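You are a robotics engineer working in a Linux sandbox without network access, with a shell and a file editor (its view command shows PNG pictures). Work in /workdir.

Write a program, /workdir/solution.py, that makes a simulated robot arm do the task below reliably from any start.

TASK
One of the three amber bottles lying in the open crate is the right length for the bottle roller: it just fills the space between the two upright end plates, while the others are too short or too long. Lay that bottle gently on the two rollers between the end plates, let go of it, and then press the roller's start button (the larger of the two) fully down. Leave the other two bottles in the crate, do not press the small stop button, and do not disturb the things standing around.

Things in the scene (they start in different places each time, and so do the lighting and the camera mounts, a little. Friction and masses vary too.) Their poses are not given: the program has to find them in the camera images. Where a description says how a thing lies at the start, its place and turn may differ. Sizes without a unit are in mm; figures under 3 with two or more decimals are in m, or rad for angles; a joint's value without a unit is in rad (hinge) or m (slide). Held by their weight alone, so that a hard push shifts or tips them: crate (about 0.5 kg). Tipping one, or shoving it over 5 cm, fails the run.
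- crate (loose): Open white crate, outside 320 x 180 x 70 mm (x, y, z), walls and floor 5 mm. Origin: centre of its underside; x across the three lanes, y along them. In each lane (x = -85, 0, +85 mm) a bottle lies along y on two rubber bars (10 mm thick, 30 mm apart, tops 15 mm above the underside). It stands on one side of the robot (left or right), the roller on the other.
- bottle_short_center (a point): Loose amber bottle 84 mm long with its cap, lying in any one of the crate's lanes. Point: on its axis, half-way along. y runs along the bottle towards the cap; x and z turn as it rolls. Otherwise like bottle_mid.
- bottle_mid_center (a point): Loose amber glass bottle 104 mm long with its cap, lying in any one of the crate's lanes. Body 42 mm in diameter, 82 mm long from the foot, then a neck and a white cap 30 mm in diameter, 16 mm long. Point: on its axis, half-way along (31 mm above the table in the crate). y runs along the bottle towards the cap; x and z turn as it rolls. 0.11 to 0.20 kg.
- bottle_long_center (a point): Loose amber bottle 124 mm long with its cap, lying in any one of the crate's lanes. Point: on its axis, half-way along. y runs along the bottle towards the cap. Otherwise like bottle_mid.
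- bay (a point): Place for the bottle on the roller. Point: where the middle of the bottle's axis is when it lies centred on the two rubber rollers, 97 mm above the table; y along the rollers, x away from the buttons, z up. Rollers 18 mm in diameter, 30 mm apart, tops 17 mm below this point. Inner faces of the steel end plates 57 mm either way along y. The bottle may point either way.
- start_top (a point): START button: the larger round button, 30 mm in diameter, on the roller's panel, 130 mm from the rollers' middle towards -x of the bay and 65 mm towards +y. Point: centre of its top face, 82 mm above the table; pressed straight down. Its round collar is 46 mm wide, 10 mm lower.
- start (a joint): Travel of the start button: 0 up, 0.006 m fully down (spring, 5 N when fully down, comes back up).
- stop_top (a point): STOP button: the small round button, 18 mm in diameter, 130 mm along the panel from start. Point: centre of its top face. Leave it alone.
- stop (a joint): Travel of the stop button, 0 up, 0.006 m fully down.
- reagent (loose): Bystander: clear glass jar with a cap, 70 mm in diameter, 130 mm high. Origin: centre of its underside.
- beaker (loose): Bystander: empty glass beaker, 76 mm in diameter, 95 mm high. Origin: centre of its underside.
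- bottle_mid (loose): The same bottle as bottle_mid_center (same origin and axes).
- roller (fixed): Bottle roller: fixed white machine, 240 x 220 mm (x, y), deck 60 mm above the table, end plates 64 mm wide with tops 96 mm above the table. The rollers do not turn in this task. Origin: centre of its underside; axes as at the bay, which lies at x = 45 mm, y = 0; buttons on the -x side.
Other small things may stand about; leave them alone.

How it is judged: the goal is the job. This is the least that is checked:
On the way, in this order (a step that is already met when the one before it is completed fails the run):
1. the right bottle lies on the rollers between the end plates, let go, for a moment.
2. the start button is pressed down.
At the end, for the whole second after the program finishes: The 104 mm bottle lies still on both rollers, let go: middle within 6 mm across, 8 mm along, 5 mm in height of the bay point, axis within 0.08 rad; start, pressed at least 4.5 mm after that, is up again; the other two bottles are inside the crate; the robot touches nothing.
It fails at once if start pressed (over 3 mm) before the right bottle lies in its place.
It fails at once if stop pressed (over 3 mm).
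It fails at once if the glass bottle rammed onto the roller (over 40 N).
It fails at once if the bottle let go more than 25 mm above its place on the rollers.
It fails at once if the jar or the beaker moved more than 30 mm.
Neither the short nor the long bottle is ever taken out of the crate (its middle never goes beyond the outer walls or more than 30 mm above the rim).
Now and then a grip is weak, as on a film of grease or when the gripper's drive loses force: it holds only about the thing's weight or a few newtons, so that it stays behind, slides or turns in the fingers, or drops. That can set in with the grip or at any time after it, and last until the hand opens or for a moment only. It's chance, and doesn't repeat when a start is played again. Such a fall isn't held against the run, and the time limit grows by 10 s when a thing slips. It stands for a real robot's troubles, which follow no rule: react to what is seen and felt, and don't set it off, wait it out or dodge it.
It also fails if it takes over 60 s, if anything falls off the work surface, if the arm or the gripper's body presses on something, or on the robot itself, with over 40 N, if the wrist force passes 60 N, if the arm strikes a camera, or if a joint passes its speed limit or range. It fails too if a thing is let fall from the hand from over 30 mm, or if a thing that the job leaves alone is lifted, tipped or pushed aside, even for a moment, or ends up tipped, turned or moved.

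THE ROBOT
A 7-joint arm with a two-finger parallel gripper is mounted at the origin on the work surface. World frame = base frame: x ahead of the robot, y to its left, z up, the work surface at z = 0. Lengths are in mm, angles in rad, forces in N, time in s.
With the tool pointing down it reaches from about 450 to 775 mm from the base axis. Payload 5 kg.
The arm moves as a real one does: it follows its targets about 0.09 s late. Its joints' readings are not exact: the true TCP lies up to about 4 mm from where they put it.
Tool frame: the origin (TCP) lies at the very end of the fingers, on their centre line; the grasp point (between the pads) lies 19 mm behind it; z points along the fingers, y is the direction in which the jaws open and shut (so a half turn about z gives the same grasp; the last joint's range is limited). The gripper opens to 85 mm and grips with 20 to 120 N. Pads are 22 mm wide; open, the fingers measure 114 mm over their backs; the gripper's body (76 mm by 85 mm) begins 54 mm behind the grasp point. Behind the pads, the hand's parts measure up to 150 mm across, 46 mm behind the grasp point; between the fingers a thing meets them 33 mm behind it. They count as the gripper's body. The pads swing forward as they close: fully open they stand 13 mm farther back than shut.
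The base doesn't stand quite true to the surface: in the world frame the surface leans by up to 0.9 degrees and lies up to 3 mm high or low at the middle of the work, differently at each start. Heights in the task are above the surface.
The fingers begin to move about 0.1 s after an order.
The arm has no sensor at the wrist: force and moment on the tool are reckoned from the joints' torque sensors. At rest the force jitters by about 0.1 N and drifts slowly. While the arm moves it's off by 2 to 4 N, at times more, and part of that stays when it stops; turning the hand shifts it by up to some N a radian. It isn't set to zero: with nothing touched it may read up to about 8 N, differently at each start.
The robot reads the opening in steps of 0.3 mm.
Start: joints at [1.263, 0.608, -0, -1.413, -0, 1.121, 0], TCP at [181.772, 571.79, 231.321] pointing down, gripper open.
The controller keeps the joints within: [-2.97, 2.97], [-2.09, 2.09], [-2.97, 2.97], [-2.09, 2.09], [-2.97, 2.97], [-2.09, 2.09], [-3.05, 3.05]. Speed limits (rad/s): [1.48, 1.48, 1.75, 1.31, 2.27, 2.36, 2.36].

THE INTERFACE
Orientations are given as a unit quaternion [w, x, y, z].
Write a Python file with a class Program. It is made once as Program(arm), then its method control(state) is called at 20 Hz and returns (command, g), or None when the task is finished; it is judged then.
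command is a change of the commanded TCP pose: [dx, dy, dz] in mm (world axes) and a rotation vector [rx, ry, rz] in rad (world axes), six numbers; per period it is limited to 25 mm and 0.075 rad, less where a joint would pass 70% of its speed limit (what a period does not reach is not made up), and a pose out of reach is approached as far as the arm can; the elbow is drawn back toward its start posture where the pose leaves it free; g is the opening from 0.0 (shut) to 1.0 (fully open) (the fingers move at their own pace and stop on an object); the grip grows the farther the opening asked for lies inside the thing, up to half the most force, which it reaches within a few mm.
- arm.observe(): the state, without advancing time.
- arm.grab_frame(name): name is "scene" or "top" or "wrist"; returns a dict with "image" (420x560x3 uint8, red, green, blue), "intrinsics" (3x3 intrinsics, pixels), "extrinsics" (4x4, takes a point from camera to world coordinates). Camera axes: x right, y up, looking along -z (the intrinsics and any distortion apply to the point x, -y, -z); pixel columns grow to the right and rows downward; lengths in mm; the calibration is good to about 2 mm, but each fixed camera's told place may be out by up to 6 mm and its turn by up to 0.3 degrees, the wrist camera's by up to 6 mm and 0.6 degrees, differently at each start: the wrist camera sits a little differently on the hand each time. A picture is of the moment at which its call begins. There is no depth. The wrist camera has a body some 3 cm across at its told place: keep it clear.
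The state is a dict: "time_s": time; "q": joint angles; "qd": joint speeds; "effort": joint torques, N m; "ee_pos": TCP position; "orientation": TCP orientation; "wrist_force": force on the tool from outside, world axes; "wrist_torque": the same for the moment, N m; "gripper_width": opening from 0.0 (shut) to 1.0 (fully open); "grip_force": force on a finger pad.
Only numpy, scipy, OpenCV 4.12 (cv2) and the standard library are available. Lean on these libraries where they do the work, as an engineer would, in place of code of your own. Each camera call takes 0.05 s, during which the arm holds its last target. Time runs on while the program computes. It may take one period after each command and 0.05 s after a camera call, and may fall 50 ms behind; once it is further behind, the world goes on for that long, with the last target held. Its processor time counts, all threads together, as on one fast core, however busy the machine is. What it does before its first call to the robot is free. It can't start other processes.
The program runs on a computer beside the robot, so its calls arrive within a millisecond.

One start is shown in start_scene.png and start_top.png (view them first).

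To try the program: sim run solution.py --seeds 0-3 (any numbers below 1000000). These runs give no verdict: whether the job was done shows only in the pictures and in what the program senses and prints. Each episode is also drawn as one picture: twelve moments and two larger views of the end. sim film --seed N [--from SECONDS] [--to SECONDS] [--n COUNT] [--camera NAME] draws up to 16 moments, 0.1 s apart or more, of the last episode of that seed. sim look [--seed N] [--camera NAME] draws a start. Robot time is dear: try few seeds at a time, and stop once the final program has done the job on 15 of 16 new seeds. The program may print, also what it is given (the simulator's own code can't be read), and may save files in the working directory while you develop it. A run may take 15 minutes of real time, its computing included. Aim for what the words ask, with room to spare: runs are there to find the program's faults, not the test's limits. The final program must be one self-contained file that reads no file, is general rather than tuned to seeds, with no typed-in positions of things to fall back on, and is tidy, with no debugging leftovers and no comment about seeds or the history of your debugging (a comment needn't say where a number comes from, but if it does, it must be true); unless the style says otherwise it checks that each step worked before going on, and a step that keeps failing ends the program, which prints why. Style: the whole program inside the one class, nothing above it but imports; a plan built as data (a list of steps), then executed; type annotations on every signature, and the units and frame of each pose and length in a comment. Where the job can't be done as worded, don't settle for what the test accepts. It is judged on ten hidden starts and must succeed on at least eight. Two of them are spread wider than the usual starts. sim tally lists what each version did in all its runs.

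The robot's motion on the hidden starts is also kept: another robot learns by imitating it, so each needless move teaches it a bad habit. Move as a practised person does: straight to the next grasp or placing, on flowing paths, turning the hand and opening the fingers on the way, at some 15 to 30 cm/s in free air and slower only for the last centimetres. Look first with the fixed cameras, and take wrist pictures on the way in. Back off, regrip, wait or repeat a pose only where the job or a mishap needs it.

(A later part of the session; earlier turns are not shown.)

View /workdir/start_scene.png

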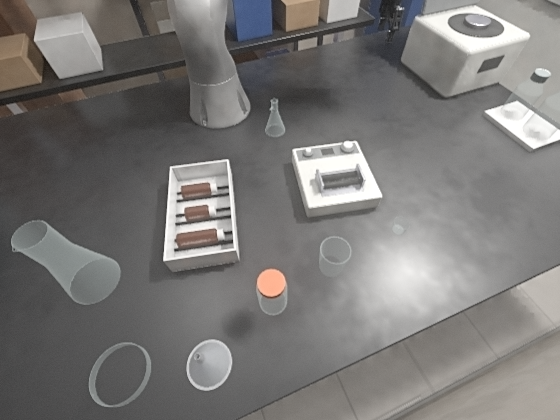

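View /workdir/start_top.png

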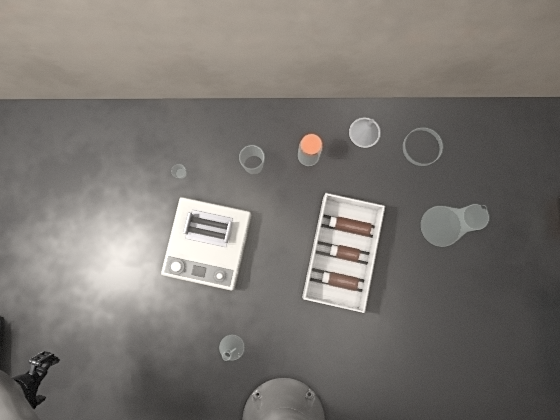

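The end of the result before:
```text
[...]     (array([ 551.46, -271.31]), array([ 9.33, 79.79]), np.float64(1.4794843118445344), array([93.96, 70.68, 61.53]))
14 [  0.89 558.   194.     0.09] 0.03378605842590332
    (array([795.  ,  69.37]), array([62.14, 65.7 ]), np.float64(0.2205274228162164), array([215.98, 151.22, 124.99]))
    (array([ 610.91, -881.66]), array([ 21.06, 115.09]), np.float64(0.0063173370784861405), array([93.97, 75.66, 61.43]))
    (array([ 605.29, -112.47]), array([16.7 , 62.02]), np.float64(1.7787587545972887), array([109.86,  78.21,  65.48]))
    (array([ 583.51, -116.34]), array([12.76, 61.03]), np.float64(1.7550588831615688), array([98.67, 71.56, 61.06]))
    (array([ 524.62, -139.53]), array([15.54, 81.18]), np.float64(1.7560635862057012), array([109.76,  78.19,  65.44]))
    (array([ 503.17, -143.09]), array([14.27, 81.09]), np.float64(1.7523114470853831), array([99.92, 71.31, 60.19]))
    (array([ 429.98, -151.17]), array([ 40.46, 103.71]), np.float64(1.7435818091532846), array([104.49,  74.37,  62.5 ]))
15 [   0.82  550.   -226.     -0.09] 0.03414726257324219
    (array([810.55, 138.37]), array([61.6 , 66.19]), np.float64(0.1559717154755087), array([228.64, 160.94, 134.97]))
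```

```bash
cd /workdir; sed -i 's/a>0.25/a>0.17/' coarse.py; cat > explore.py <<'E'
import numpy as np, pickle, hashlib, cv2
from scipy.spatial.transform import Rotation as R
E
sed -n '/^def proj/,$p' util.py >> explore.py; sed -n '/^def amber/,/^if __name__/p' coarse.py | head -n -1 >> explore.py; cat >> explore.py <<'E'
class Program:
    def __init__(self, arm):
        self.arm=arm; self.log=[]; self.pics=[]; self.gen=self.run(); self.g=1.
    def control(self,s):
        self.s=s
        try: c=next(self.gen)
        except StopIteration:
            pickle.dump((self.log,self.pics),open(f'/workdir/data/e_{self.h}.pkl','wb')); print(self.h); return None
        self.log.append((s,self.p.copy(),self.yaw,self.g,self.tag))
        return c,self.g
    def pic(self,tag,cams=('wrist',)):
        for c in cams:
            s=self.arm.observe(); self.pics.append((tag,c,self.arm.grab_frame(c),s))
    def move(self,p,yaw,v=200,pics=(),stop=None):
        p0=self.p.copy();y0=self.yaw;p=np.array(p,float)
        n=int(max(np.linalg.norm(p-p0)/v*1.5,abs(yaw-y0)*1.5,.2)/.05)
        for i in range(1,n+1):
            u=i/n;u=u*u*(3-2*u) if stop is None else u
            if stop and stop(): return
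            if any(int(k*n)==i for k in pics): self.pic(self.tag+f'_mv{i}')
            q=p0+(p-p0)*u;y=y0+(yaw-y0)*u
            c=np.r_[q-self.p,0,0,y-self.yaw];self.p=q;self.yaw=y
            yield c
    def wait(self,n):
        for i in range(n): yield np.zeros(6)
    def run(self):
        s=self.s;self.p=s['ee_pos'].copy();M=R.from_quat(s['orientation'],scalar_first=True).as_matrix();self.yaw=np.arctan2(M[1,0],M[0,0])
        self.tag='start';self.pic('start',('top','scene','wrist'));f=self.pics[0][2]
        self.h=hashlib.md5(f['extrinsics'].tobytes()).hexdigest()[:6]
        b=[b for b in bottles(f) if abs(b[0][1])<500 and 30<b[1][0]<50 and 72<b[1][1]<94][0]
        _,rx,ry,ra=roller(f);print(b,rx,ry,ra)
        ax=np.array([np.cos(b[2]),np.sin(b[2])]);c=b[0]+5*ax
        self.tag='app';self.g=.8
        yield from self.move([*c,170],b[2],250,pics=(.6,.8));yield from self.wait(6);self.pic('above170')
        yield from self.move([*c,110],b[2]);yield from self.wait(6);self.pic('above110')
        yield from self.move([*c,70],b[2]);yield from self.wait(6);self.pic('above70')
        yield from self.move([*c,19],b[2],100);yield from self.wait(6);self.pic('at')
        self.tag='close';self.g=0.3;yield from self.wait(20);self.pic('closed')
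        self.tag='lift';yield from self.move([*c,180],b[2],pics=(.5,));yield from self.wait(6);self.pic('lifted')
        ex=np.array([np.cos(ra),np.sin(ra)]);ey=np.array([-ex[1],ex[0]]);bay=np.array([rx,ry])+45*ex;t=bay-6*ey
        self.tag='carry';yield from self.move([*t,180],ra+np.pi/2,pics=(.5,.7));yield from self.wait(6);self.pic('bay180',('wrist','top','scene'))
        yield from self.move([*t,130],self.yaw);yield from self.wait(6);self.pic('bay130')
        yield from self.move([*t,105],self.yaw);yield from self.wait(6);self.pic('bay105')
        self.tag='lower';f0=self.s['wrist_force'][2]
        yield from self.move([*t,70],self.yaw,25,stop=lambda:self.s['wrist_force'][2]-f0>5);yield from self.wait(8);self.pic('down')
        self.tag='open';self.g=.8;yield from self.wait(14);self.pic('opened')
        self.tag='up';yield from self.move([*t,160],self.yaw);yield from self.wait(4);self.pic('placed',('wrist','top','scene'))
        t=bay-130*ex+65*ey;self.g=0;self.tag='btn'
        yield from self.move([*t,120],self.yaw);yield from self.wait(6);self.pic('btn')
        yield from self.move([*t,95],self.yaw);yield from self.wait(4);f0=self.s['wrist_force'][2]
        self.tag='press';yield from self.move([*t,62],self.yaw,25,stop=lambda:self.s['wrist_force'][2]-f0>9);yield from self.wait(8);self.pic('pressed')
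        self.tag='end';yield from self.move([*t,150],self.yaw);yield from self.wait(4)
E
sim run explore.py --seeds 0-1; ls data pics
```

```text
seed 0: ran (21.4 s)
  peaks (forces smoothed over 0.04 s; joint_speed as a share of its limit): {'wrist_N': 54.05, 'joint_speed': 0.51}
  printed:
    (array([642.62279235, 105.76736906]), array([40.1722116 , 85.33898121]), np.float64(1.3275511639561528), array([131.48324022, 101.96089385,  88.77932961])) 566.0 -166.0 0.08726646259971647
    fd2195
seed 1: ran (24.6 s)
  peaks (forces smoothed over 0.04 s; joint_speed as a share of its limit): {'wrist_N': 40.74, 'joint_speed': 0.34}
  printed:
    (array([ 600.08376078, -182.75425259]), array([41.85766382, 89.55137189]), np.float64(1.8115440300584567), array([140.98445596, 105.12435233,  85.0880829 ])) 542.0 246.0 0.0
    688348
seed 0 drawn, picture: /workdir/pics/film_20_0.png
seed 1 drawn, picture: /workdir/pics/film_20_1.png
2 run
data:
e_688348.pkl
e_fd2195.pkl
s0.pkl
s1.pkl
s10.pkl
s11.pkl
s12.pkl
s13.pkl
s14.pkl
s15.pkl
s2.pkl
s3.pkl
s4.pkl
s5.pkl
s6.pkl
s7.pkl
s8.pkl
s9.pkl

pics:
film_20_0.png
film_20_1.png
```

```bash
cd /workdir; python3 - <<'E'
import pickle,cv2,numpy as np
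np.set_printoptions(precision=1,suppress=True,linewidth=200)
for h in ('fd2195','688348'):
    log,pics=pickle.load(open(f'data/e_{h}.pkl','rb'))
    ims=[]
    for tag,c,f,s in pics:
        if c=='wrist' and tag!='start':
            im=f['image'][:,:,::-1].copy();cv2.putText(im,tag,(5,20),0,.7,(0,255,0),2);ims.append(im)
    while len(ims)%4: ims.append(ims[0]*0)
    cv2.imwrite(f'w_{h}.png',np.vstack([np.hstack(ims[i:i+4]) for i in range(0,len(ims),4)]))
    for s,p,y,g,tag in log:
        if h=='fd2195' or tag in('lower','press','close'): print(f"{s['time_s']:.2f}",tag,p,s['ee_pos']-p,s['wrist_force'],f"{s['gripper_width']*85:.1f} {s['grip_force']:.0f}") if tag not in('btn','carry','end') else 0
E
```

View /workdir/w_fd2195.png

View /workdir/w_688348.png

View /workdir/pics/film_20_0.png

```text
0.00 app [182.  571.6 231.3] [-0.2  0.2  0. ] [ 2.   1.6 -2.5] 85.0 0
0.20 app [182.7 570.9 231.2] [-0.8  0.9  0.1] [ 1.7  1.6 -2.8] 85.0 0
0.25 app [183.8 569.8 231.1] [-1.8  1.8  0.2] [ 1.6  1.6 -2.6] 85.0 0
0.30 app [185.3 568.3 230.9] [-2.9  2.9  0.4] [ 1.3  1.3 -2.4] 79.4 0
0.35 app [187.2 566.4 230.6] [-4.   3.9  0.5] [ 1.2  1.3 -2.2] 72.8 0
0.40 app [189.6 564.  230.3] [-5.1  5.   0.7] [ 1.4  1.3 -2.1] 68.3 0
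0.45 app [192.3 561.3 229.9] [-6.1  6.   0.7] [ 1.1  1.  -2.5] 68.0 0
0.50 app [195.4 558.2 229.5] [-7.1  7.   0.9] [ 1.1  1.  -3.2] 68.0 0
0.55 app [198.8 554.8 229.1] [-8.1  8.   1. ] [ 0.8  0.9 -3.1] 68.0 0
0.60 app [202.6 551.  228.6] [-9.   9.   1.2] [ 1.1  1.2 -3.8] 68.0 0
0.65 app [206.7 546.9 228. ] [-9.9  9.9  1.3] [ 1.6  1.4 -2.8] 68.0 0
0.70 app [211.2 542.4 227.4] [-10.8  10.7   1.4] [ 0.8  1.7 -3.6] 68.0 0
0.75 app [216.  537.6 226.8] [-11.6  11.6   1.5] [ 1.7  2.6 -3.8] 68.0 0
0.80 app [221.1 532.6 226.1] [-12.4  12.4   1.6] [ 1.1  3.2 -3.3] 68.0 0
0.85 app [226.5 527.2 225.4] [-13.2  13.2   1.8] [ 1.8  2.7 -2.3] 68.0 0
0.90 app [232.1 521.6 224.6] [-14.   14.    1.8] [ 1.7  2.8 -2.8] 68.0 0
0.95 app [238.  515.6 223.9] [-14.7  14.7   1.9] [ 1.7  1.7 -2.7] 68.0 0
1.00 app [244.2 509.5 223. ] [-15.4  15.4   2. ] [ 2.3  2.8 -3.5] 68.0 0
1.05 app [250.7 503.  222.2] [-16.   16.1   2.1] [ 2.2  2.7 -3.3] 68.0 0
1.10 app [257.3 496.4 221.3] [-16.6  16.7   2.2] [ 1.8  2.3 -3.2] 68.0 0
1.15 app [264.2 489.5 220.4] [-17.3  17.3   2.3] [ 2.   2.2 -3.8] 68.0 0
1.20 app [271.3 482.4 219.4] [-17.8  17.9   2.4] [ 2.3  3.2 -3.5] 68.0 0
1.25 app [278.6 475.2 218.5] [-18.4  18.4   2.4] [ 2.1  1.6 -2.8] 68.0 0
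1.30 app [286.1 467.7 217.5] [-18.9  18.9   2.5] [ 1.1  1.7 -1.5] 68.0 0
1.35 app [293.7 460.  216.5] [-19.3  19.4   2.6] [ 0.9  1.3 -1.9] 68.0 0
1.40 app [301.6 452.2 215.4] [-19.8  19.9   2.6] [ 1.1  3.7 -3.8] 68.0 0
1.45 app [309.5 444.3 214.4] [-20.2  20.3   2.7] [ 1.5  3.2 -3.1] 68.0 0
1.50 app [317.6 436.2 213.3] [-20.6  20.7   2.7] [ 1.3  3.5 -3.4] 68.0 0
1.55 app [325.9 428.  212.2] [-20.9  21.1   2.8] [ 0.8  2.6 -3.1] 68.0 0
1.60 app [334.2 419.6 211.1] [-21.3  21.4   2.8] [ 1.1  3.9 -3.8] 68.0 0
1.65 app [342.7 411.2 210. ] [-21.6  21.7   2.9] [ 3.1  3.6 -4.2] 68.0 0
1.70 app [351.3 402.6 208.8] [-21.9  22.    2.9] [ 0.7  3.  -3.9] 68.0 0
1.75 app [359.9 394.  207.7] [-22.1  22.2   3. ] [ 2.1  3.6 -5.2] 68.0 0
1.80 app [368.6 385.3 206.5] [-22.3  22.5   3. ] [ 2.1  2.5 -4.4] 68.0 0
1.85 app [377.4 376.6 205.4] [-22.5  22.6   3. ] [ 2.2  2.5 -3.9] 68.0 0
1.90 app [386.2 367.8 204.2] [-22.6  22.9   3.1] [ 2.1  2.6 -4.2] 68.0 0
1.95 app [395.  358.9 203. ] [-22.8  22.9   3. ] [ 2.5  3.8 -4.3] 68.0 0
2.00 app [403.9 350.1 201.8] [-22.8  23.    3.1] [ 1.8  3.8 -5. ] 68.0 0
2.05 app [412.8 341.2 200.7] [-22.9  23.1   3. ] [ 1.9  3.5 -4.9] 68.0 0
2.10 app [421.7 332.3 199.5] [-22.9  23.1   3.1] [ 0.3  3.  -5.3] 68.0 0
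2.15 app [430.6 323.5 198.3] [-22.9  23.1   3.1] [ 0.5  3.9 -5.9] 68.0 0
2.20 app [439.4 314.7 197.1] [-22.9  23.1   3.1] [ 0.5  4.  -4.6] 68.0 0
2.25 app [448.2 305.9 196. ] [-22.8  23.    3. ] [-0.7  3.2 -4.1] 68.0 0
2.30 app [457.  297.1 194.8] [-22.8  22.9   3. ] [-1.2  4.2 -3.7] 68.0 0
2.35 app [465.7 288.4 193.6] [-22.6  22.8   3. ] [ 0.6  2.  -4.9] 68.0 0
2.40 app [474.3 279.8 192.5] [-22.5  22.6   3. ] [-0.1  3.  -5.3] 68.0 0
2.50 app [482.9 271.3 191.4] [-18.2  18.1   2.4] [-1.   3.6 -4.7] 68.0 0
2.55 app [491.4 262.8 190.2] [-20.9  21.    2.8] [-0.6  3.8 -3.8] 68.0 0
2.60 app [499.7 254.5 189.1] [-21.6  21.8   2.9] [ 1.1  3.  -4. ] 68.0 0
2.65 app [507.9 246.2 188. ] [-21.5  21.7   2.9] [ 2.1  2.2 -4. ] 68.0 0
2.70 app [516.1 238.1 187. ] [-21.3  21.4   2.8] [ 0.9  2.  -4.5] 68.0 0
2.75 app [524.  230.2 185.9] [-20.9  21.1   2.8] [ 0.4  1.6 -3.9] 68.0 0
2.80 app [531.9 222.4 184.9] [-20.6  20.7   2.7] [ 0.9  1.8 -3.9] 68.0 0
2.85 app [539.5 214.7 183.8] [-20.2  20.3   2.7] [ 0.4  1.  -3.6] 68.0 0
2.90 app [547.  207.3 182.9] [-19.8  19.9   2.6] [ 1.5  1.8 -3.4] 68.0 0
2.95 app [554.3 200.  181.9] [-19.3  19.5   2.6] [ 2.   2.5 -2.5] 68.0 0
3.00 app [561.4 192.9 180.9] [-18.8  19.    2.5] [ 1.9  2.7 -3.9] 68.0 0
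3.05 app [568.3 186.  180. ] [-18.3  18.5   2.5] [ 3.4  3.  -4.5] 68.0 0
3.10 app [574.9 179.4 179.1] [-17.8  17.9   2.4] [ 3.   2.8 -4.1] 68.0 0
3.15 app [581.4 173.  178.3] [-17.2  17.3   2.3] [ 2.2  1.2 -4.9] 68.0 0
3.20 app [587.5 166.8 177.5] [-16.6  16.6   2.2] [ 1.6  1.4 -3.9] 68.0 0
3.25 app [593.5 160.9 176.7] [-16.   16.    2.1] [ 2.   1.4 -2.6] 68.0 0
3.35 app [599.1 155.2 175.9] [-12.3  12.1   1.6] [-0.7  2.9 -2.6] 68.0 0
3.40 app [604.5 149.9 175.2] [-13.7  13.7   1.8] [-1.2  3.3 -2.6] 68.0 0
3.45 app [609.6 144.8 174.5] [-13.6  13.8   1.8] [-0.9  2.5 -2.6] 68.0 0
3.50 app [614.4 140.  173.9] [-13.1  13.2   1.8] [-1.1  3.5 -2.3] 68.0 0
3.55 app [618.9 135.5 173.3] [-12.3  12.4   1.6] [-1.1  3.6 -3.1] 68.0 0
3.60 app [623.  131.4 172.8] [-11.5  11.5   1.5] [-0.7  2.7 -3.9] 68.0 0
3.65 app [626.8 127.6 172.3] [-10.7  10.7   1.4] [-0.2  2.3 -4.5] 68.0 0
3.70 app [630.2 124.2 171.8] [-9.8  9.8  1.3] [-0.1  2.6 -4.4] 68.0 0
3.75 app [633.3 121.1 171.4] [-8.9  8.9  1.2] [-0.   2.8 -5.4] 68.0 0
3.80 app [636.  118.4 171. ] [-8.   7.9  1. ] [ 0.1  1.8 -4.2] 68.0 0
3.85 app [638.4 116.1 170.7] [-7.   6.9  0.9] [-0.1  1.3 -3.6] 68.0 0
3.90 app [640.3 114.1 170.5] [-6.   5.9  0.8] [ 0.3  1.4 -3.9] 68.0 0
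3.95 app [641.8 112.6 170.3] [-5.   4.9  0.6] [-0.4  2.  -3.6] 68.0 0
4.00 app [642.9 111.5 170.1] [-3.9  3.9  0.5] [-0.7  2.6 -3.4] 68.0 0
4.05 app [643.6 110.8 170. ] [-2.8  2.8  0.3] [-0.4  3.  -3.7] 68.0 0
4.10 app [643.8 110.6 170. ] [-1.7  1.6  0.2] [-0.3  2.9 -3.5] 68.0 0
4.15 app [643.8 110.6 170. ] [-0.8  0.7  0.1] [-0.1  3.3 -3.2] 68.0 0
4.20 app [643.8 110.6 170. ] [-0.3  0.2  0. ] [-0.1  3.4 -3.3] 68.0 0
4.25 app [643.8 110.6 170. ] [-0.1  0.  -0. ] [ 0.2  3.5 -3.3] 68.0 0
4.30 app [643.8 110.6 170. ] [-0. -0. -0.] [ 0.1  3.5 -3.4] 68.0 0
4.35 app [643.8 110.6 170. ] [-0. -0. -0.] [ 0.   3.3 -3.4] 68.0 0
4.40 app [643.8 110.6 170. ] [ 0. -0. -0.] [-0.1  3.5 -3.4] 68.0 0
4.45 app [643.8 110.6 167.4] [-0.  -0.   2.6] [-0.   3.5 -3.5] 68.0 0
4.55 app [643.8 110.6 160.6] [ 0.1 -0.   9.2] [ 0.   3.6 -2.2] 68.0 0
4.60 app [643.8 110.6 151. ] [ 0.2 -0.  17.2] [ 0.1  3.4 -0.6] 68.0 0
4.65 app [643.8 110.6 140. ] [ 0.3  0.  23.6] [-0.3  2.7 -0.7] 68.0 0
4.70 app [643.8 110.6 129. ] [ 0.3  0.  26.9] [-0.1  3.4 -0.6] 68.0 0
4.75 app [643.8 110.6 119.4] [ 0.3  0.  26.8] [ 0.4  2.1 -2.5] 68.0 0
4.80 app [643.8 110.6 112.6] [ 0.2  0.  23. ] [-0.1  2.6 -4.1] 68.0 0
4.85 app [643.8 110.6 110. ] [ 0.   0.  15.5] [ 0.5  1.6 -5.2] 68.0 0
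4.90 app [643.8 110.6 110. ] [-0.1 -0.   7.6] [ 0.3  2.4 -6.5] 68.0 0
4.95 app [643.8 110.6 110. ] [-0.3 -0.1  2.6] [ 0.2  2.8 -7.2] 68.0 0
5.00 app [643.8 110.6 110. ] [-0.3 -0.1  0.6] [-0.4  2.4 -5.4] 68.0 0
5.05 app [643.8 110.6 110. ] [-0.2 -0.   0.1] [-0.2  2.4 -4.4] 68.0 0
5.10 app [643.8 110.6 110. ] [-0.1 -0.  -0. ] [-0.1  2.2 -4.2] 68.0 0
5.15 app [643.8 110.6 110. ] [-0. -0. -0.] [-0.2  2.3 -4.1] 68.0 0
5.20 app [643.8 110.6 107. ] [ 0.  -0.   2.9] [-0.4  2.2 -4.2] 68.0 0
5.30 app [643.8 110.6  99.6] [ 0.  -0.  10.1] [ 0.   2.5 -2.9] 68.0 0
5.35 app [643.8 110.6  90. ] [ 0.2  0.  17.9] [-0.1  2.8 -0.8] 68.0 0
5.40 app [643.8 110.6  80.4] [ 0.4  0.  22.6] [ 0.2  2.4 -1.4] 68.0 0
5.45 app [643.8 110.6  73. ] [ 0.3  0.  22.2] [ 0.2  1.4 -2. ] 68.0 0
5.50 app [643.8 110.6  70. ] [ 0.2  0.  16.2] [ 0.5  1.6 -4.8] 68.0 0
5.55 app [643.8 110.6  70. ] [-0.  -0.   8.2] [ 0.9  1.8 -5.9] 68.0 0
5.60 app [643.8 110.6  70. ] [-0.2 -0.1  2.9] [-0.   1.8 -6.5] 68.0 0
5.65 app [643.8 110.6  70. ] [-0.3 -0.1  0.7] [-0.1  1.9 -4.9] 68.0 0
5.70 app [643.8 110.6  70. ] [-0.2 -0.   0.1] [ 0.2  1.6 -4.2] 68.0 0
5.75 app [643.8 110.6  70. ] [-0.1 -0.  -0. ] [ 0.5  1.5 -3.8] 68.0 0
5.80 app [643.8 110.6  70. ] [-0.1  0.  -0.1] [ 0.3  1.7 -3.8] 68.0 0
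5.85 app [643.8 110.6  69.4] [ 0.  -0.   0.6] [ 0.4  1.6 -3.8] 68.0 0
5.95 app [643.8 110.6  67.5] [ 0.  -0.   2.4] [ 0.6  1.6 -3.5] 68.0 0
6.00 app [643.8 110.6  64.7] [ 0.  -0.   4.8] [ 0.7  1.9 -2.9] 68.0 0
6.05 app [643.8 110.6  61.1] [0.1 0.  7.3] [ 0.2  1.9 -2.8] 68.0 0
6.10 app [643.8 110.6  56.8] [0.1 0.  9.3] [ 0.4  2.9 -3.5] 68.0 0
6.15 app [643.8 110.6  52. ] [ 0.1 -0.  11. ] [ 1.   2.6 -3.5] 68.0 0
6.20 app [643.8 110.6  47. ] [ 0.1  0.  12.1] [ 1.6  2.2 -3.5] 68.0 0
6.25 app [643.8 110.6  42. ] [ 0.1 -0.  12.8] [ 1.1  2.  -4. ] 68.0 0
6.30 app [643.8 110.6  37. ] [ 0.1 -0.  13. ] [ 1.2  2.6 -4.2] 68.0 0
6.35 app [643.8 110.6  32.2] [ 0.1 -0.  12.8] [ 1.7  3.  -3.7] 68.0 0
6.40 app [643.8 110.6  27.9] [ 0.  0. 12.] [ 1.8  2.2 -3.6] 68.0 0
6.45 app [643.8 110.6  24.3] [-0.   0.  10.8] [ 1.3  2.6 -3.4] 68.0 0
6.50 app [643.8 110.6  21.5] [-0.  -0.   9.2] [ 0.9  2.3 -3. ] 68.0 0
6.55 app [643.8 110.6  19.6] [-0. -0.  7.] [ 0.8  2.2 -3.5] 68.0 0
6.60 app [643.8 110.6  19. ] [-0.1 -0.   4.4] [ 0.9  2.1 -3.4] 68.0 0
6.65 app [643.8 110.6  19. ] [-0.1 -0.   2. ] [ 0.7  2.6 -3.8] 68.0 0
6.70 app [643.8 110.6  19. ] [-0.1 -0.   0.7] [ 0.9  3.3 -3.7] 68.0 0
6.75 app [643.8 110.6  19. ] [-0.1 -0.   0.1] [ 0.9  3.4 -3.1] 68.0 0
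6.80 app [643.8 110.6  19. ] [-0.1 -0.   0. ] [ 0.6  3.3 -3. ] 68.0 0
6.85 app [643.8 110.6  19. ] [-0.  0. -0.] [ 0.7  3.2 -3. ] 68.0 0
6.90 app [643.8 110.6  19. ] [-0. -0. -0.] [ 0.4  3.1 -2.9] 68.0 0
6.95 close [643.8 110.6  19. ] [ 0. -0. -0.] [ 0.5  3.4 -2.9] 68.0 0
7.05 close [643.8 110.6  19. ] [-0. -0. -0.] [ 0.6  3.2 -3.1] 68.0 0
7.10 close [643.8 110.6  19. ] [-0. -0. -0.] [ 0.5  3.5 -3.1] 68.0 0
7.15 close [643.8 110.6  19. ] [-0. -0. -0.] [ 0.4  3.3 -3.4] 62.2 0
7.20 close [643.8 110.6  19. ] [-0. -0. -0.] [ 0.6  3.5 -3.2] 55.1 0
7.25 close [643.8 110.6  19. ] [-0.2  0.  -0. ] [ 0.1  3.7 -3.4] 47.5 0
7.30 close [643.8 110.6  19. ] [-0.1  0.  -0. ] [ 0.9  2.3 18.2] 40.4 49
7.35 close [643.8 110.6  19. ] [0.1 0.  0.2] [-1.4  3.2  4.3] 40.1 59
7.40 close [643.8 110.6  19. ] [0.1 0.  0.2] [-1.5  2.8  4.4] 40.1 59
7.45 close [643.8 110.6  19. ] [0.  0.  0.2] [-1.4  2.8  4.4] 40.1 59
7.50 close [643.8 110.6  19. ] [0.  0.1 0.2] [-1.5  2.7  4.3] 40.1 59
7.55 close [643.8 110.6  19. ] [0.  0.  0.2] [-1.6  3.   4.4] 40.1 59
7.60 close [643.8 110.6  19. ] [0.1 0.  0.2] [-1.6  2.9  4.4] 40.1 59
7.65 close [643.8 110.6  19. ] [0.  0.  0.2] [-1.5  2.8  4.4] 40.1 59
7.70 close [643.8 110.6  19. ] [0.1 0.  0.2] [-1.5  2.9  4.4] 40.1 59
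7.75 close [643.8 110.6  19. ] [0.  0.  0.2] [-1.6  3.   4.2] 40.1 59
7.80 close [643.8 110.6  19. ] [0.  0.1 0.2] [-1.3  3.   4.2] 40.1 59
7.85 close [643.8 110.6  19. ] [0.  0.  0.2] [-1.6  2.9  4.2] 40.1 59
7.90 close [643.8 110.6  19. ] [0.1 0.1 0.2] [-1.6  3.   4.1] 40.1 59
7.95 close [643.8 110.6  19. ] [0.  0.  0.2] [-1.4  3.   4.2] 40.1 59
8.00 lift [643.8 110.6  19.8] [ 0.   0.  -0.6] [-1.4  3.1  4.3] 40.1 59
8.10 lift [643.8 110.6  22.2] [ 0.   0.  -2.9] [-0.5  3.1  1.2] 40.1 60
8.15 lift [643.8 110.6  25.9] [-0.1 -0.  -6.3] [ 0.9  3.1 -6.2] 40.1 61
8.20 lift [643.8 110.6  30.9] [-0.2 -0.  -9.8] [ 0.9  2.6 -6.4] 40.1 61
8.25 lift [643.8 110.6  37.1] [ -0.2  -0.1 -13. ] [ 0.1  2.1 -6. ] 40.1 61
8.30 lift [643.8 110.6  44.2] [ -0.2  -0.1 -15.9] [ 0.2  2.4 -5.8] 40.1 61
8.35 lift [643.8 110.6  52.1] [ -0.2  -0.  -18.5] [ 0.1  1.4 -5.1] 40.1 61
8.40 lift [643.8 110.6  60.7] [ -0.2  -0.  -20.6] [-0.6  2.2 -5.4] 40.1 61
8.45 lift [643.8 110.6  69.9] [ -0.1  -0.1 -22.4] [ 0.1  2.5 -4.8] 40.1 61
8.50 lift [643.8 110.6  79.6] [ -0.1  -0.  -23.9] [ 1.4  2.6 -5.4] 40.1 61
8.55 lift [643.8 110.6  89.5] [ -0.1  -0.  -24.9] [ 0.7  3.1 -5.4] 40.1 61
8.60 lift [643.8 110.6  99.5] [ -0.   -0.  -25.6] [ 1.1  1.6 -6. ] 40.1 61
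8.70 lift [643.8 110.6 109.5] [  0.3   0.  -21.1] [ 0.4  2.2 -7. ] 40.1 61
8.75 lift [643.8 110.6 119.4] [ -0.1  -0.1 -24.5] [ 0.7  2.6 -8. ] 40.1 61
8.80 lift [643.8 110.6 129.1] [ -0.2  -0.  -25.3] [ 1.2  2.3 -6.2] 40.1 61
8.85 lift [643.8 110.6 138.3] [ -0.1  -0.  -24.8] [ 0.7  2.8 -5. ] 40.1 61
8.90 lift [643.8 110.6 146.9] [  0.   -0.  -23.7] [ 0.5  2.4 -5.4] 40.1 61
8.95 lift [643.8 110.6 154.8] [  0.1  -0.  -22.3] [-0.6  1.5 -4.4] 40.1 61
9.00 lift [643.8 110.6 161.9] [  0.1  -0.  -20.4] [-0.3  1.1 -3.8] 40.1 61
9.05 lift [643.8 110.6 168.1] [  0.1   0.  -18.3] [-1.1  0.6 -5.2] 40.1 61
9.10 lift [643.8 110.6 173.1] [  0.1   0.  -15.7] [-0.8  0.9 -4.9] 40.1 61
9.15 lift [643.8 110.6 176.8] [  0.1  -0.  -12.8] [-0.1  1.6 -4.2] 40.1 61
9.20 lift [643.8 110.6 179.2] [ 0.1  0.  -9.5] [ 0.2  1.1 -3.3] 40.1 61
9.25 lift [643.8 110.6 180. ] [ 0.1  0.  -5.8] [-0.2  1.3 -2.9] 40.1 61
9.30 lift [643.8 110.6 180. ] [ 0.1  0.  -2.7] [ 0.3  1.4 -2.4] 40.1 61
9.35 lift [643.8 110.6 180. ] [ 0.1  0.  -0.9] [ 0.9  1.7 -3. ] 40.1 61
9.40 lift [643.8 110.6 180. ] [ 0.1 -0.  -0.3] [ 0.8  1.8 -4. ] 40.1 61
9.45 lift [643.8 110.6 180. ] [ 0.  -0.  -0.1] [ 0.5  1.8 -4.3] 40.1 61
9.50 lift [643.8 110.6 180. ] [-0.  -0.  -0.1] [ 0.5  1.7 -4.5] 40.1 61
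9.55 lift [643.8 110.6 180. ] [-0.  -0.  -0.1] [ 0.6  1.8 -4.3] 40.1 61
13.50 lower [ 611.4 -168.1  104.1] [-0.1  0.   0.8] [-1.9  1.2 -4.6] 40.1 61
13.60 lower [ 611.4 -168.1  103.3] [-0.  -0.   1.6] [-2.   1.1 -4.1] 40.1 61
13.65 lower [ 611.4 -168.1  102.4] [-0.  0.  2.] [-2.   0.9 -4.7] 40.1 61
13.70 lower [ 611.4 -168.1  101.6] [-0.   0.   2.1] [-1.7  0.9 -4.7] 40.1 61
13.75 lower [ 611.4 -168.1  100.7] [-0.   0.   2.2] [-1.4  1.  -4.7] 40.1 61
13.80 lower [ 611.4 -168.1   99.9] [-0.   0.   2.2] [-1.5  1.6 -1.1] 40.1 61
13.85 lower [ 611.4 -168.1   99.9] [ 0.1 -0.   1.4] [-1.8  2.3  2.8] 40.1 61
13.90 lower [ 611.4 -168.1   99.9] [ 0.2 -0.   0.8] [-2.3  3.4  6.1] 40.1 62
13.95 lower [ 611.4 -168.1   99.9] [ 0.2 -0.   0.5] [-3.   3.6  7.6] 40.1 62
14.00 lower [ 611.4 -168.1   99.9] [0.3 0.  0.4] [-3.   3.7  8.1] 40.1 62
14.05 lower [ 611.4 -168.1   99.9] [0.3 0.  0.4] [-3.4  3.7  8.1] 40.1 62
14.10 lower [ 611.4 -168.1   99.9] [ 0.3 -0.   0.4] [-2.9  3.4  8.2] 40.1 62
14.15 lower [ 611.4 -168.1   99.9] [ 0.3 -0.   0.4] [-2.9  3.6  8. ] 40.1 62
14.20 lower [ 611.4 -168.1   99.9] [ 0.3 -0.   0.4] [-2.7  3.5  7.9] 40.1 62
14.25 open [ 611.4 -168.1   99.9] [ 0.3 -0.   0.4] [-2.8  3.4  8.1] 40.1 62
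14.35 open [ 611.4 -168.1   99.9] [ 0.3 -0.   0.4] [-2.8  3.3  8.1] 40.1 62
14.40 open [ 611.4 -168.1   99.9] [ 0.3 -0.   0.4] [-2.7  3.4  7.8] 40.1 62
14.45 open [ 611.4 -168.1   99.9] [ 0.2 -0.   0.2] [-2.2  1.6 -3. ] 45.9 0
14.50 open [ 611.4 -168.1   99.9] [ 0.  -0.   0.1] [-2.1  1.8 -3. ] 53.3 0
14.55 open [ 611.4 -168.1   99.9] [ 0. -0.  0.] [-2.1  1.6 -2.9] 60.4 0
14.60 open [ 611.4 -168.1   99.9] [ 0. -0. -0.] [-1.9  1.8 -2.8] 67.0 0
14.65 open [ 611.4 -168.1   99.9] [ 0. -0.  0.] [-2.   1.5 -3.1] 68.0 0
14.70 open [ 611.4 -168.1   99.9] [-0. -0. -0.] [-1.9  1.4 -2.8] 68.0 0
14.75 open [ 611.4 -168.1   99.9] [-0. -0.  0.] [-2.1  1.5 -3. ] 68.0 0
14.80 open [ 611.4 -168.1   99.9] [ 0.  0. -0.] [-2.1  1.5 -3.1] 68.0 0
14.85 open [ 611.4 -168.1   99.9] [-0. -0. -0.] [-2.   1.4 -2.9] 68.0 0
14.90 open [ 611.4 -168.1   99.9] [ 0. -0.  0.] [-2.1  1.5 -3. ] 68.0 0
14.95 open [ 611.4 -168.1   99.9] [-0. -0. -0.] [-2.1  1.6 -3.1] 68.0 0
15.00 up [ 611.4 -168.1  101.9] [ 0.  -0.  -2.1] [-2.   1.5 -3.1] 68.0 0
15.10 up [ 611.4 -168.1  107.5] [-0.  -0.  -7.4] [-1.9  1.8 -4. ] 68.0 0
15.15 up [ 611.4 -168.1  115.5] [ -0.1   0.  -14.1] [-2.8  1.4 -5.7] 68.0 0
15.20 up [ 611.4 -168.1  124.9] [ -0.2   0.  -19.9] [-2.1  1.  -5.2] 68.0 0
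15.25 up [ 611.4 -168.1  134.9] [ -0.2   0.1 -23.6] [-1.5  1.3 -5.1] 68.0 0
15.30 up [ 611.4 -168.1  144.4] [ -0.2   0.  -24.7] [-0.8  0.5 -4.6] 68.0 0
15.35 up [ 611.4 -168.1  152.4] [ -0.1  -0.  -23.3] [-1.2  1.  -4.5] 68.0 0
15.40 up [ 611.4 -168.1  157.9] [  0.   -0.1 -19.4] [-1.7  1.1 -4.1] 68.0 0
15.45 up [ 611.4 -168.1  160. ] [  0.1  -0.1 -12.8] [-1.5  1.8 -3. ] 68.0 0
15.50 up [ 611.4 -168.1  160. ] [ 0.2 -0.1 -6.1] [-2.3  1.1 -1.7] 68.0 0
15.55 up [ 611.4 -168.1  160. ] [ 0.3 -0.1 -2.1] [-2.2  0.4 -2.7] 68.0 0
15.60 up [ 611.4 -168.1  160. ] [ 0.2 -0.1 -0.5] [-1.5  0.3 -3.6] 68.0 0
15.65 up [ 611.4 -168.1  160. ] [ 0.2 -0.1 -0.1] [-0.9  0.6 -4.5] 68.0 0
17.75 press [ 475.7 -108.7   94.2] [-0.1  0.   0.9] [-2.7  0.9 -5.8] 0.0 0
17.80 press [ 475.7 -108.7   93.3] [-0.  -0.   1.6] [-2.7  1.2 -5.3] 0.0 0
17.85 press [ 475.7 -108.7   92.5] [ 0. -0.  2.] [-2.8  1.3 -5.8] 0.0 0
17.90 press [ 475.7 -108.7   91.6] [ 0.  -0.   2.1] [-2.5  1.3 -5.9] 0.0 0
17.95 press [ 475.7 -108.7   90.8] [ 0.  -0.   2.2] [-2.2  1.2 -5.4] 0.0 0
18.00 press [ 475.7 -108.7   89.9] [ 0.  -0.   2.2] [-2.   1.2 -4.9] 0.0 0
18.05 press [ 475.7 -108.7   89.1] [ 0.  -0.   2.2] [-1.5  1.2 -4.7] 0.0 0
18.10 press [ 475.7 -108.7   88.2] [ 0.  -0.   2.2] [-1.5  1.2 -4.7] 0.0 0
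18.15 press [ 475.7 -108.7   87.4] [-0.  -0.   2.2] [-1.2  1.4 -4.8] 0.0 0
18.20 press [ 475.7 -108.7   86.5] [0.  0.  2.2] [-1.7  1.3 -5.2] 0.0 0
18.25 press [ 475.7 -108.7   85.7] [-0.  -0.   2.2] [-2.   1.1 -4.9] 0.0 0
18.30 press [ 475.7 -108.7   84.8] [ 0.  -0.   2.2] [-1.   0.8 -5. ] 0.0 0
18.35 press [ 475.7 -108.7   84. ] [-0.  -0.   2.2] [-1.5  0.4 -5.3] 0.0 0
18.40 press [ 475.7 -108.7   83.2] [-0.  -0.   2.2] [-1.3  0.3 -5. ] 0.0 0
18.45 press [ 475.7 -108.7   82.3] [ 0.  -0.   2.2] [-1.5  0.2 -4.4] 0.0 0
18.50 press [ 475.7 -108.7   81.5] [-0.  -0.   2.2] [-1.3  0.2 -4.1] 0.0 0
18.55 press [ 475.7 -108.7   80.6] [ 0.  -0.   2.2] [-1.4  0.8 -2.1] 0.0 1
18.60 press [ 475.7 -108.7   79.8] [ 0.  -0.   2.2] [-1.6  0.6 -1.6] 0.0 1
18.65 press [ 475.7 -108.7   78.9] [ 0.  -0.   2.2] [-1.8  1.2 -1.5] 0.0 1
18.70 press [ 475.7 -108.7   78.1] [ 0.  -0.   2.2] [-1.9  1.1 -1.1] 0.0 2
18.75 press [ 475.7 -108.7   77.2] [0.  0.  2.3] [-2.5  1.3 -0.9] 0.0 2
18.80 press [ 475.7 -108.7   76.4] [ 0.  -0.   2.3] [-2.5  1.6 -0.5] 0.0 2
18.85 press [ 475.7 -108.7   75.5] [0.  0.  2.3] [-2.3  1.3  0.4] 0.0 2
18.90 press [ 475.7 -108.7   75.5] [0.1 0.  1.5] [-4.6  2.6 20.3] 0.0 13
18.95 press [ 475.7 -108.7   75.5] [0.2 0.  1.1] [-9.   3.6 41.3] 0.0 23
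19.00 press [ 475.7 -108.7   75.5] [0.3 0.  1. ] [-11.2   3.8  47.6] 0.0 26
19.05 press [ 475.7 -108.7   75.5] [0.3 0.  0.9] [-11.4   4.   48.6] 0.0 26
19.10 press [ 475.7 -108.7   75.5] [0.3 0.  0.9] [-11.6   4.1  48.5] 0.0 26
19.15 press [ 475.7 -108.7   75.5] [0.3 0.  0.9] [-11.5   4.2  48.4] 0.0 26
19.20 press [ 475.7 -108.7   75.5] [ 0.3 -0.   0.9] [-11.6   4.   48.4] 0.0 26
19.25 press [ 475.7 -108.7   75.5] [0.3 0.  0.9] [-11.7   4.2  48.4] 0.0 26
8.20 close [ 598.9 -177.9   19. ] [-0.  0.  0.] [ 2.9 -1.1  1.1] 68.0 0
8.30 close [ 598.9 -177.9   19. ] [ 0.  0. -0.] [ 2.7 -1.3  1.3] 68.0 0
8.35 close [ 598.9 -177.9   19. ] [0. 0. 0.] [ 2.7 -1.2  1.2] 68.0 0
8.40 close [ 598.9 -177.9   19. ] [0. 0. 0.] [ 2.8 -1.2  1.2] 62.2 0
8.45 close [ 598.9 -177.9   19. ] [0. 0. 0.] [ 2.8 -1.1  1. ] 55.1 0
8.50 close [ 598.9 -177.9   19. ] [0.4 0.1 0.2] [ 5.4 -1.5  2.2] 47.5 0
8.55 close [ 598.9 -177.9   19. ] [0.3 0.  0.2] [-4.   1.  30.5] 40.4 46
8.60 close [ 598.9 -177.9   19. ] [ 0.3 -0.   0.4] [ 0.7  0.2 13.9] 40.1 59
8.65 close [ 598.9 -177.9   19. ] [0.3 0.  0.4] [ 0.8  0.1 13.9] 40.1 59
8.70 close [ 598.9 -177.9   19. ] [ 0.3 -0.   0.4] [ 0.7  0.2 14. ] 40.1 59
8.75 close [ 598.9 -177.9   19. ] [0.3 0.  0.4] [ 0.9  0.1 14. ] 40.1 59
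8.80 close [ 598.9 -177.9   19. ] [ 0.3 -0.   0.4] [ 0.7  0.1 13.8] 40.1 59
8.85 close [ 598.9 -177.9   19. ] [ 0.2 -0.   0.4] [ 0.9  0.2 13.9] 40.1 59
8.90 close [ 598.9 -177.9   19. ] [0.3 0.  0.4] [ 0.9  0.2 14.2] 40.1 59
8.95 close [ 598.9 -177.9   19. ] [ 0.3 -0.   0.4] [ 0.9  0.1 14. ] 40.1 59
9.00 close [ 598.9 -177.9   19. ] [0.3 0.  0.4] [ 0.9  0.1 14.1] 40.1 59
9.05 close [ 598.9 -177.9   19. ] [ 0.3 -0.   0.4] [ 0.8  0.1 14. ] 40.1 59
9.10 close [ 598.9 -177.9   19. ] [ 0.2 -0.   0.4] [ 0.7  0.2 14. ] 40.1 59
9.15 close [ 598.9 -177.9   19. ] [ 0.3 -0.   0.4] [ 1.   0.2 14.1] 40.1 59
9.20 close [ 598.9 -177.9   19. ] [ 0.3 -0.   0.4] [ 0.8  0.2 13.8] 40.1 59
15.75 lower [587.  240.  104.1] [-0.1 -0.   0.8] [ 0.4 -2.  -2.5] 39.8 61
15.85 lower [587.  240.  103.3] [-0.  -0.   1.6] [ 0.6 -1.9 -1.8] 39.8 61
15.90 lower [587.  240.  102.4] [ 0. -0.  2.] [ 0.4 -1.9 -2.5] 39.8 61
15.95 lower [587.  240.  101.6] [-0.   0.   2.1] [ 0.1 -2.1 -2.4] 39.8 61
16.00 lower [587.  240.  100.7] [-0.   0.   2.2] [-0.1 -2.3 -2.4] 39.8 61
16.05 lower [587.  240.   99.9] [-0.  -0.   2.1] [-0.3 -2.1 -2. ] 39.8 61
16.10 lower [587. 240.  99.] [-0.  -0.   2.2] [-0.1 -2.6 -1.6] 39.8 61
16.15 lower [587.  240.   98.2] [-0.  -0.   2.2] [ 0.1 -2.7 -2.1] 39.8 61
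16.20 lower [587.  240.   97.3] [-0.  -0.   2.2] [-0.6 -2.6 -1.8] 39.8 61
16.25 lower [587.  240.   96.5] [-0.   0.   2.2] [-0.5 -2.5 -1.7] 39.8 61
16.30 lower [587.  240.   95.6] [-0.1  0.   2.2] [-0.5 -2.  -1.8] 39.8 61
16.35 lower [587.  240.   94.8] [-0.  -0.   2.2] [-0.4 -2.5 -1.8] 39.8 61
16.40 lower [587.  240.   93.9] [-0.1 -0.   2.2] [-0.4 -2.8 -1.9] 39.8 61
16.45 lower [587. 240.  93.] [-0.  -0.   2.2] [-0.1 -2.5 -1.7] 39.8 61
16.50 lower [587.  240.   92.2] [-0.  -0.   2.2] [-0.4 -2.5 -1.8] 39.8 61
16.55 lower [587.  240.   91.3] [-0.  -0.   2.2] [-0.7 -2.1 -1.6] 39.8 61
16.60 lower [587.  240.   90.5] [-0.   0.   2.2] [-0.5 -2.1 -1.4] 39.8 61
16.65 lower [587.  240.   89.6] [-0.   0.   2.2] [-0.6 -1.8 -1.3] 39.8 61
16.70 lower [587.  240.   88.8] [-0.1 -0.   2.2] [-1.2 -2.2 -1.1] 39.8 61
16.75 lower [587.  240.   87.9] [-0.  -0.   2.2] [-1.1 -2.  -0.9] 39.8 61
16.80 lower [587.  240.   87.1] [-0.  -0.   2.2] [-1.  -2.4 -1.1] 39.8 61
16.85 lower [587.  240.   86.2] [-0.  -0.   2.2] [-1.  -1.8 -1. ] 39.8 61
16.90 lower [587.  240.   85.4] [-0.  -0.   2.2] [-0.8 -2.1 -0.6] 39.8 61
16.95 lower [587.  240.   85.4] [ 0.1 -0.   1.5] [-1.8 -4.  18. ] 39.8 63
17.00 lower [587.  240.   85.4] [0.5 0.1 1.2] [-1.5 -4.8 26.4] 39.8 63
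17.05 lower [587.  240.   85.4] [0.7 0.1 1.1] [-0.9 -5.  27.3] 39.8 64
17.10 lower [587.  240.   85.4] [0.8 0.1 1.1] [-1.3 -4.9 27.4] 39.8 64
17.15 lower [587.  240.   85.4] [0.8 0.1 1.1] [-1.3 -5.  27.5] 39.8 64
17.20 lower [587.  240.   85.4] [0.8 0.1 1.1] [-1.4 -5.2 27.5] 39.8 64
17.25 lower [587.  240.   85.4] [0.8 0.1 1.1] [-1.3 -5.  27.5] 39.8 64
17.30 lower [587.  240.   85.4] [0.8 0.1 1.1] [-1.7 -4.8 27.4] 39.8 64
20.95 press [457.  311.   94.2] [-0.1 -0.   0.9] [-0.1 -3.1 -0.8] 0.0 0
21.00 press [457.  311.   93.3] [-0.  -0.   1.6] [-0.  -3.  -0.1] 0.0 0
21.05 press [457.  311.   92.5] [0.  0.  2.1] [-0.1 -3.2 -0.2] 0.0 0
21.10 press [457.  311.   91.6] [0.  0.  2.2] [ 0.1 -3.5 -0.5] 0.0 0
21.15 press [457.  311.   90.8] [0.  0.  2.2] [ 0.2 -3.6 -1.1] 0.0 0
21.20 press [457.  311.   89.9] [0.  0.  2.2] [ 1.  -3.4 -1. ] 0.0 0
21.25 press [457.  311.   89.1] [-0.   0.   2.2] [ 0.8 -3.3 -1. ] 0.0 0
21.30 press [457.  311.   88.2] [ 0.  -0.   2.2] [ 0.5 -2.8 -0.7] 0.0 0
21.35 press [457.  311.   87.4] [0.  0.  2.2] [ 0.4 -2.9 -0.8] 0.0 0
21.40 press [457.  311.   86.5] [ 0.  -0.   2.2] [ 0.5 -2.9 -0.5] 0.0 0
21.45 press [457.  311.   85.7] [0.  0.  2.2] [ 0.4 -2.8 -0.4] 0.0 0
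21.50 press [457.  311.   84.8] [-0.   0.   2.2] [ 0.  -2.6  0. ] 0.0 0
21.55 press [457. 311.  84.] [-0.  -0.   2.2] [ 0.8 -2.3  0. ] 0.0 0
21.60 press [457.  311.   83.2] [0.  0.  2.2] [ 0.9 -2.7 -0.1] 0.0 0
21.65 press [457.  311.   82.3] [ 0.  -0.   2.2] [ 0.5 -2.5 -0.1] 0.0 0
21.70 press [457.  311.   81.5] [0.  0.  2.2] [ 0.2 -2.8  0. ] 0.0 0
21.75 press [457.  311.   80.6] [-0.  -0.   2.2] [ 0.2 -2.6  1.7] 0.0 1
21.80 press [457.  311.   79.8] [0.  0.  2.2] [ 0.4 -2.6  2.1] 0.0 1
21.85 press [457.  311.   78.9] [0.  0.  2.3] [ 0.1 -2.3  2.8] 0.0 1
21.90 press [457.  311.   78.1] [-0.   0.   2.3] [-0.3 -2.5  3.5] 0.0 1
21.95 press [457.  311.   77.2] [-0.   0.   2.3] [-0.8 -2.9  3.3] 0.0 2
22.00 press [457.  311.   76.4] [-0.   0.   2.3] [-1.  -3.   3.7] 0.0 2
22.05 press [457.  311.   75.5] [-0.   0.   2.3] [-0.9 -3.1  4. ] 0.0 2
22.10 press [457.  311.   75.5] [-0.   0.   1.5] [-2.6 -3.  11.6] 0.0 6
22.15 press [457.  311.   75.5] [0.  0.1 1. ] [-7.  -6.1 33.7] 0.0 17
22.20 press [457.  311.   75.5] [0.  0.1 0.9] [-8.6 -7.4 38.6] 0.0 19
22.25 press [457.  311.   75.5] [0.  0.1 0.9] [-9.  -7.5 39. ] 0.0 20
22.30 press [457.  311.   75.5] [0.  0.1 0.9] [-9.1 -7.6 39.1] 0.0 20
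22.35 press [457.  311.   75.5] [0.1 0.1 0.9] [-9.  -7.7 39.1] 0.0 20
22.40 press [457.  311.   75.5] [0.  0.1 0.9] [-9.3 -7.5 39. ] 0.0 20
22.45 press [457.  311.   75.5] [0.1 0.1 0.9] [-9.1 -7.7 38.8] 0.0 20
```

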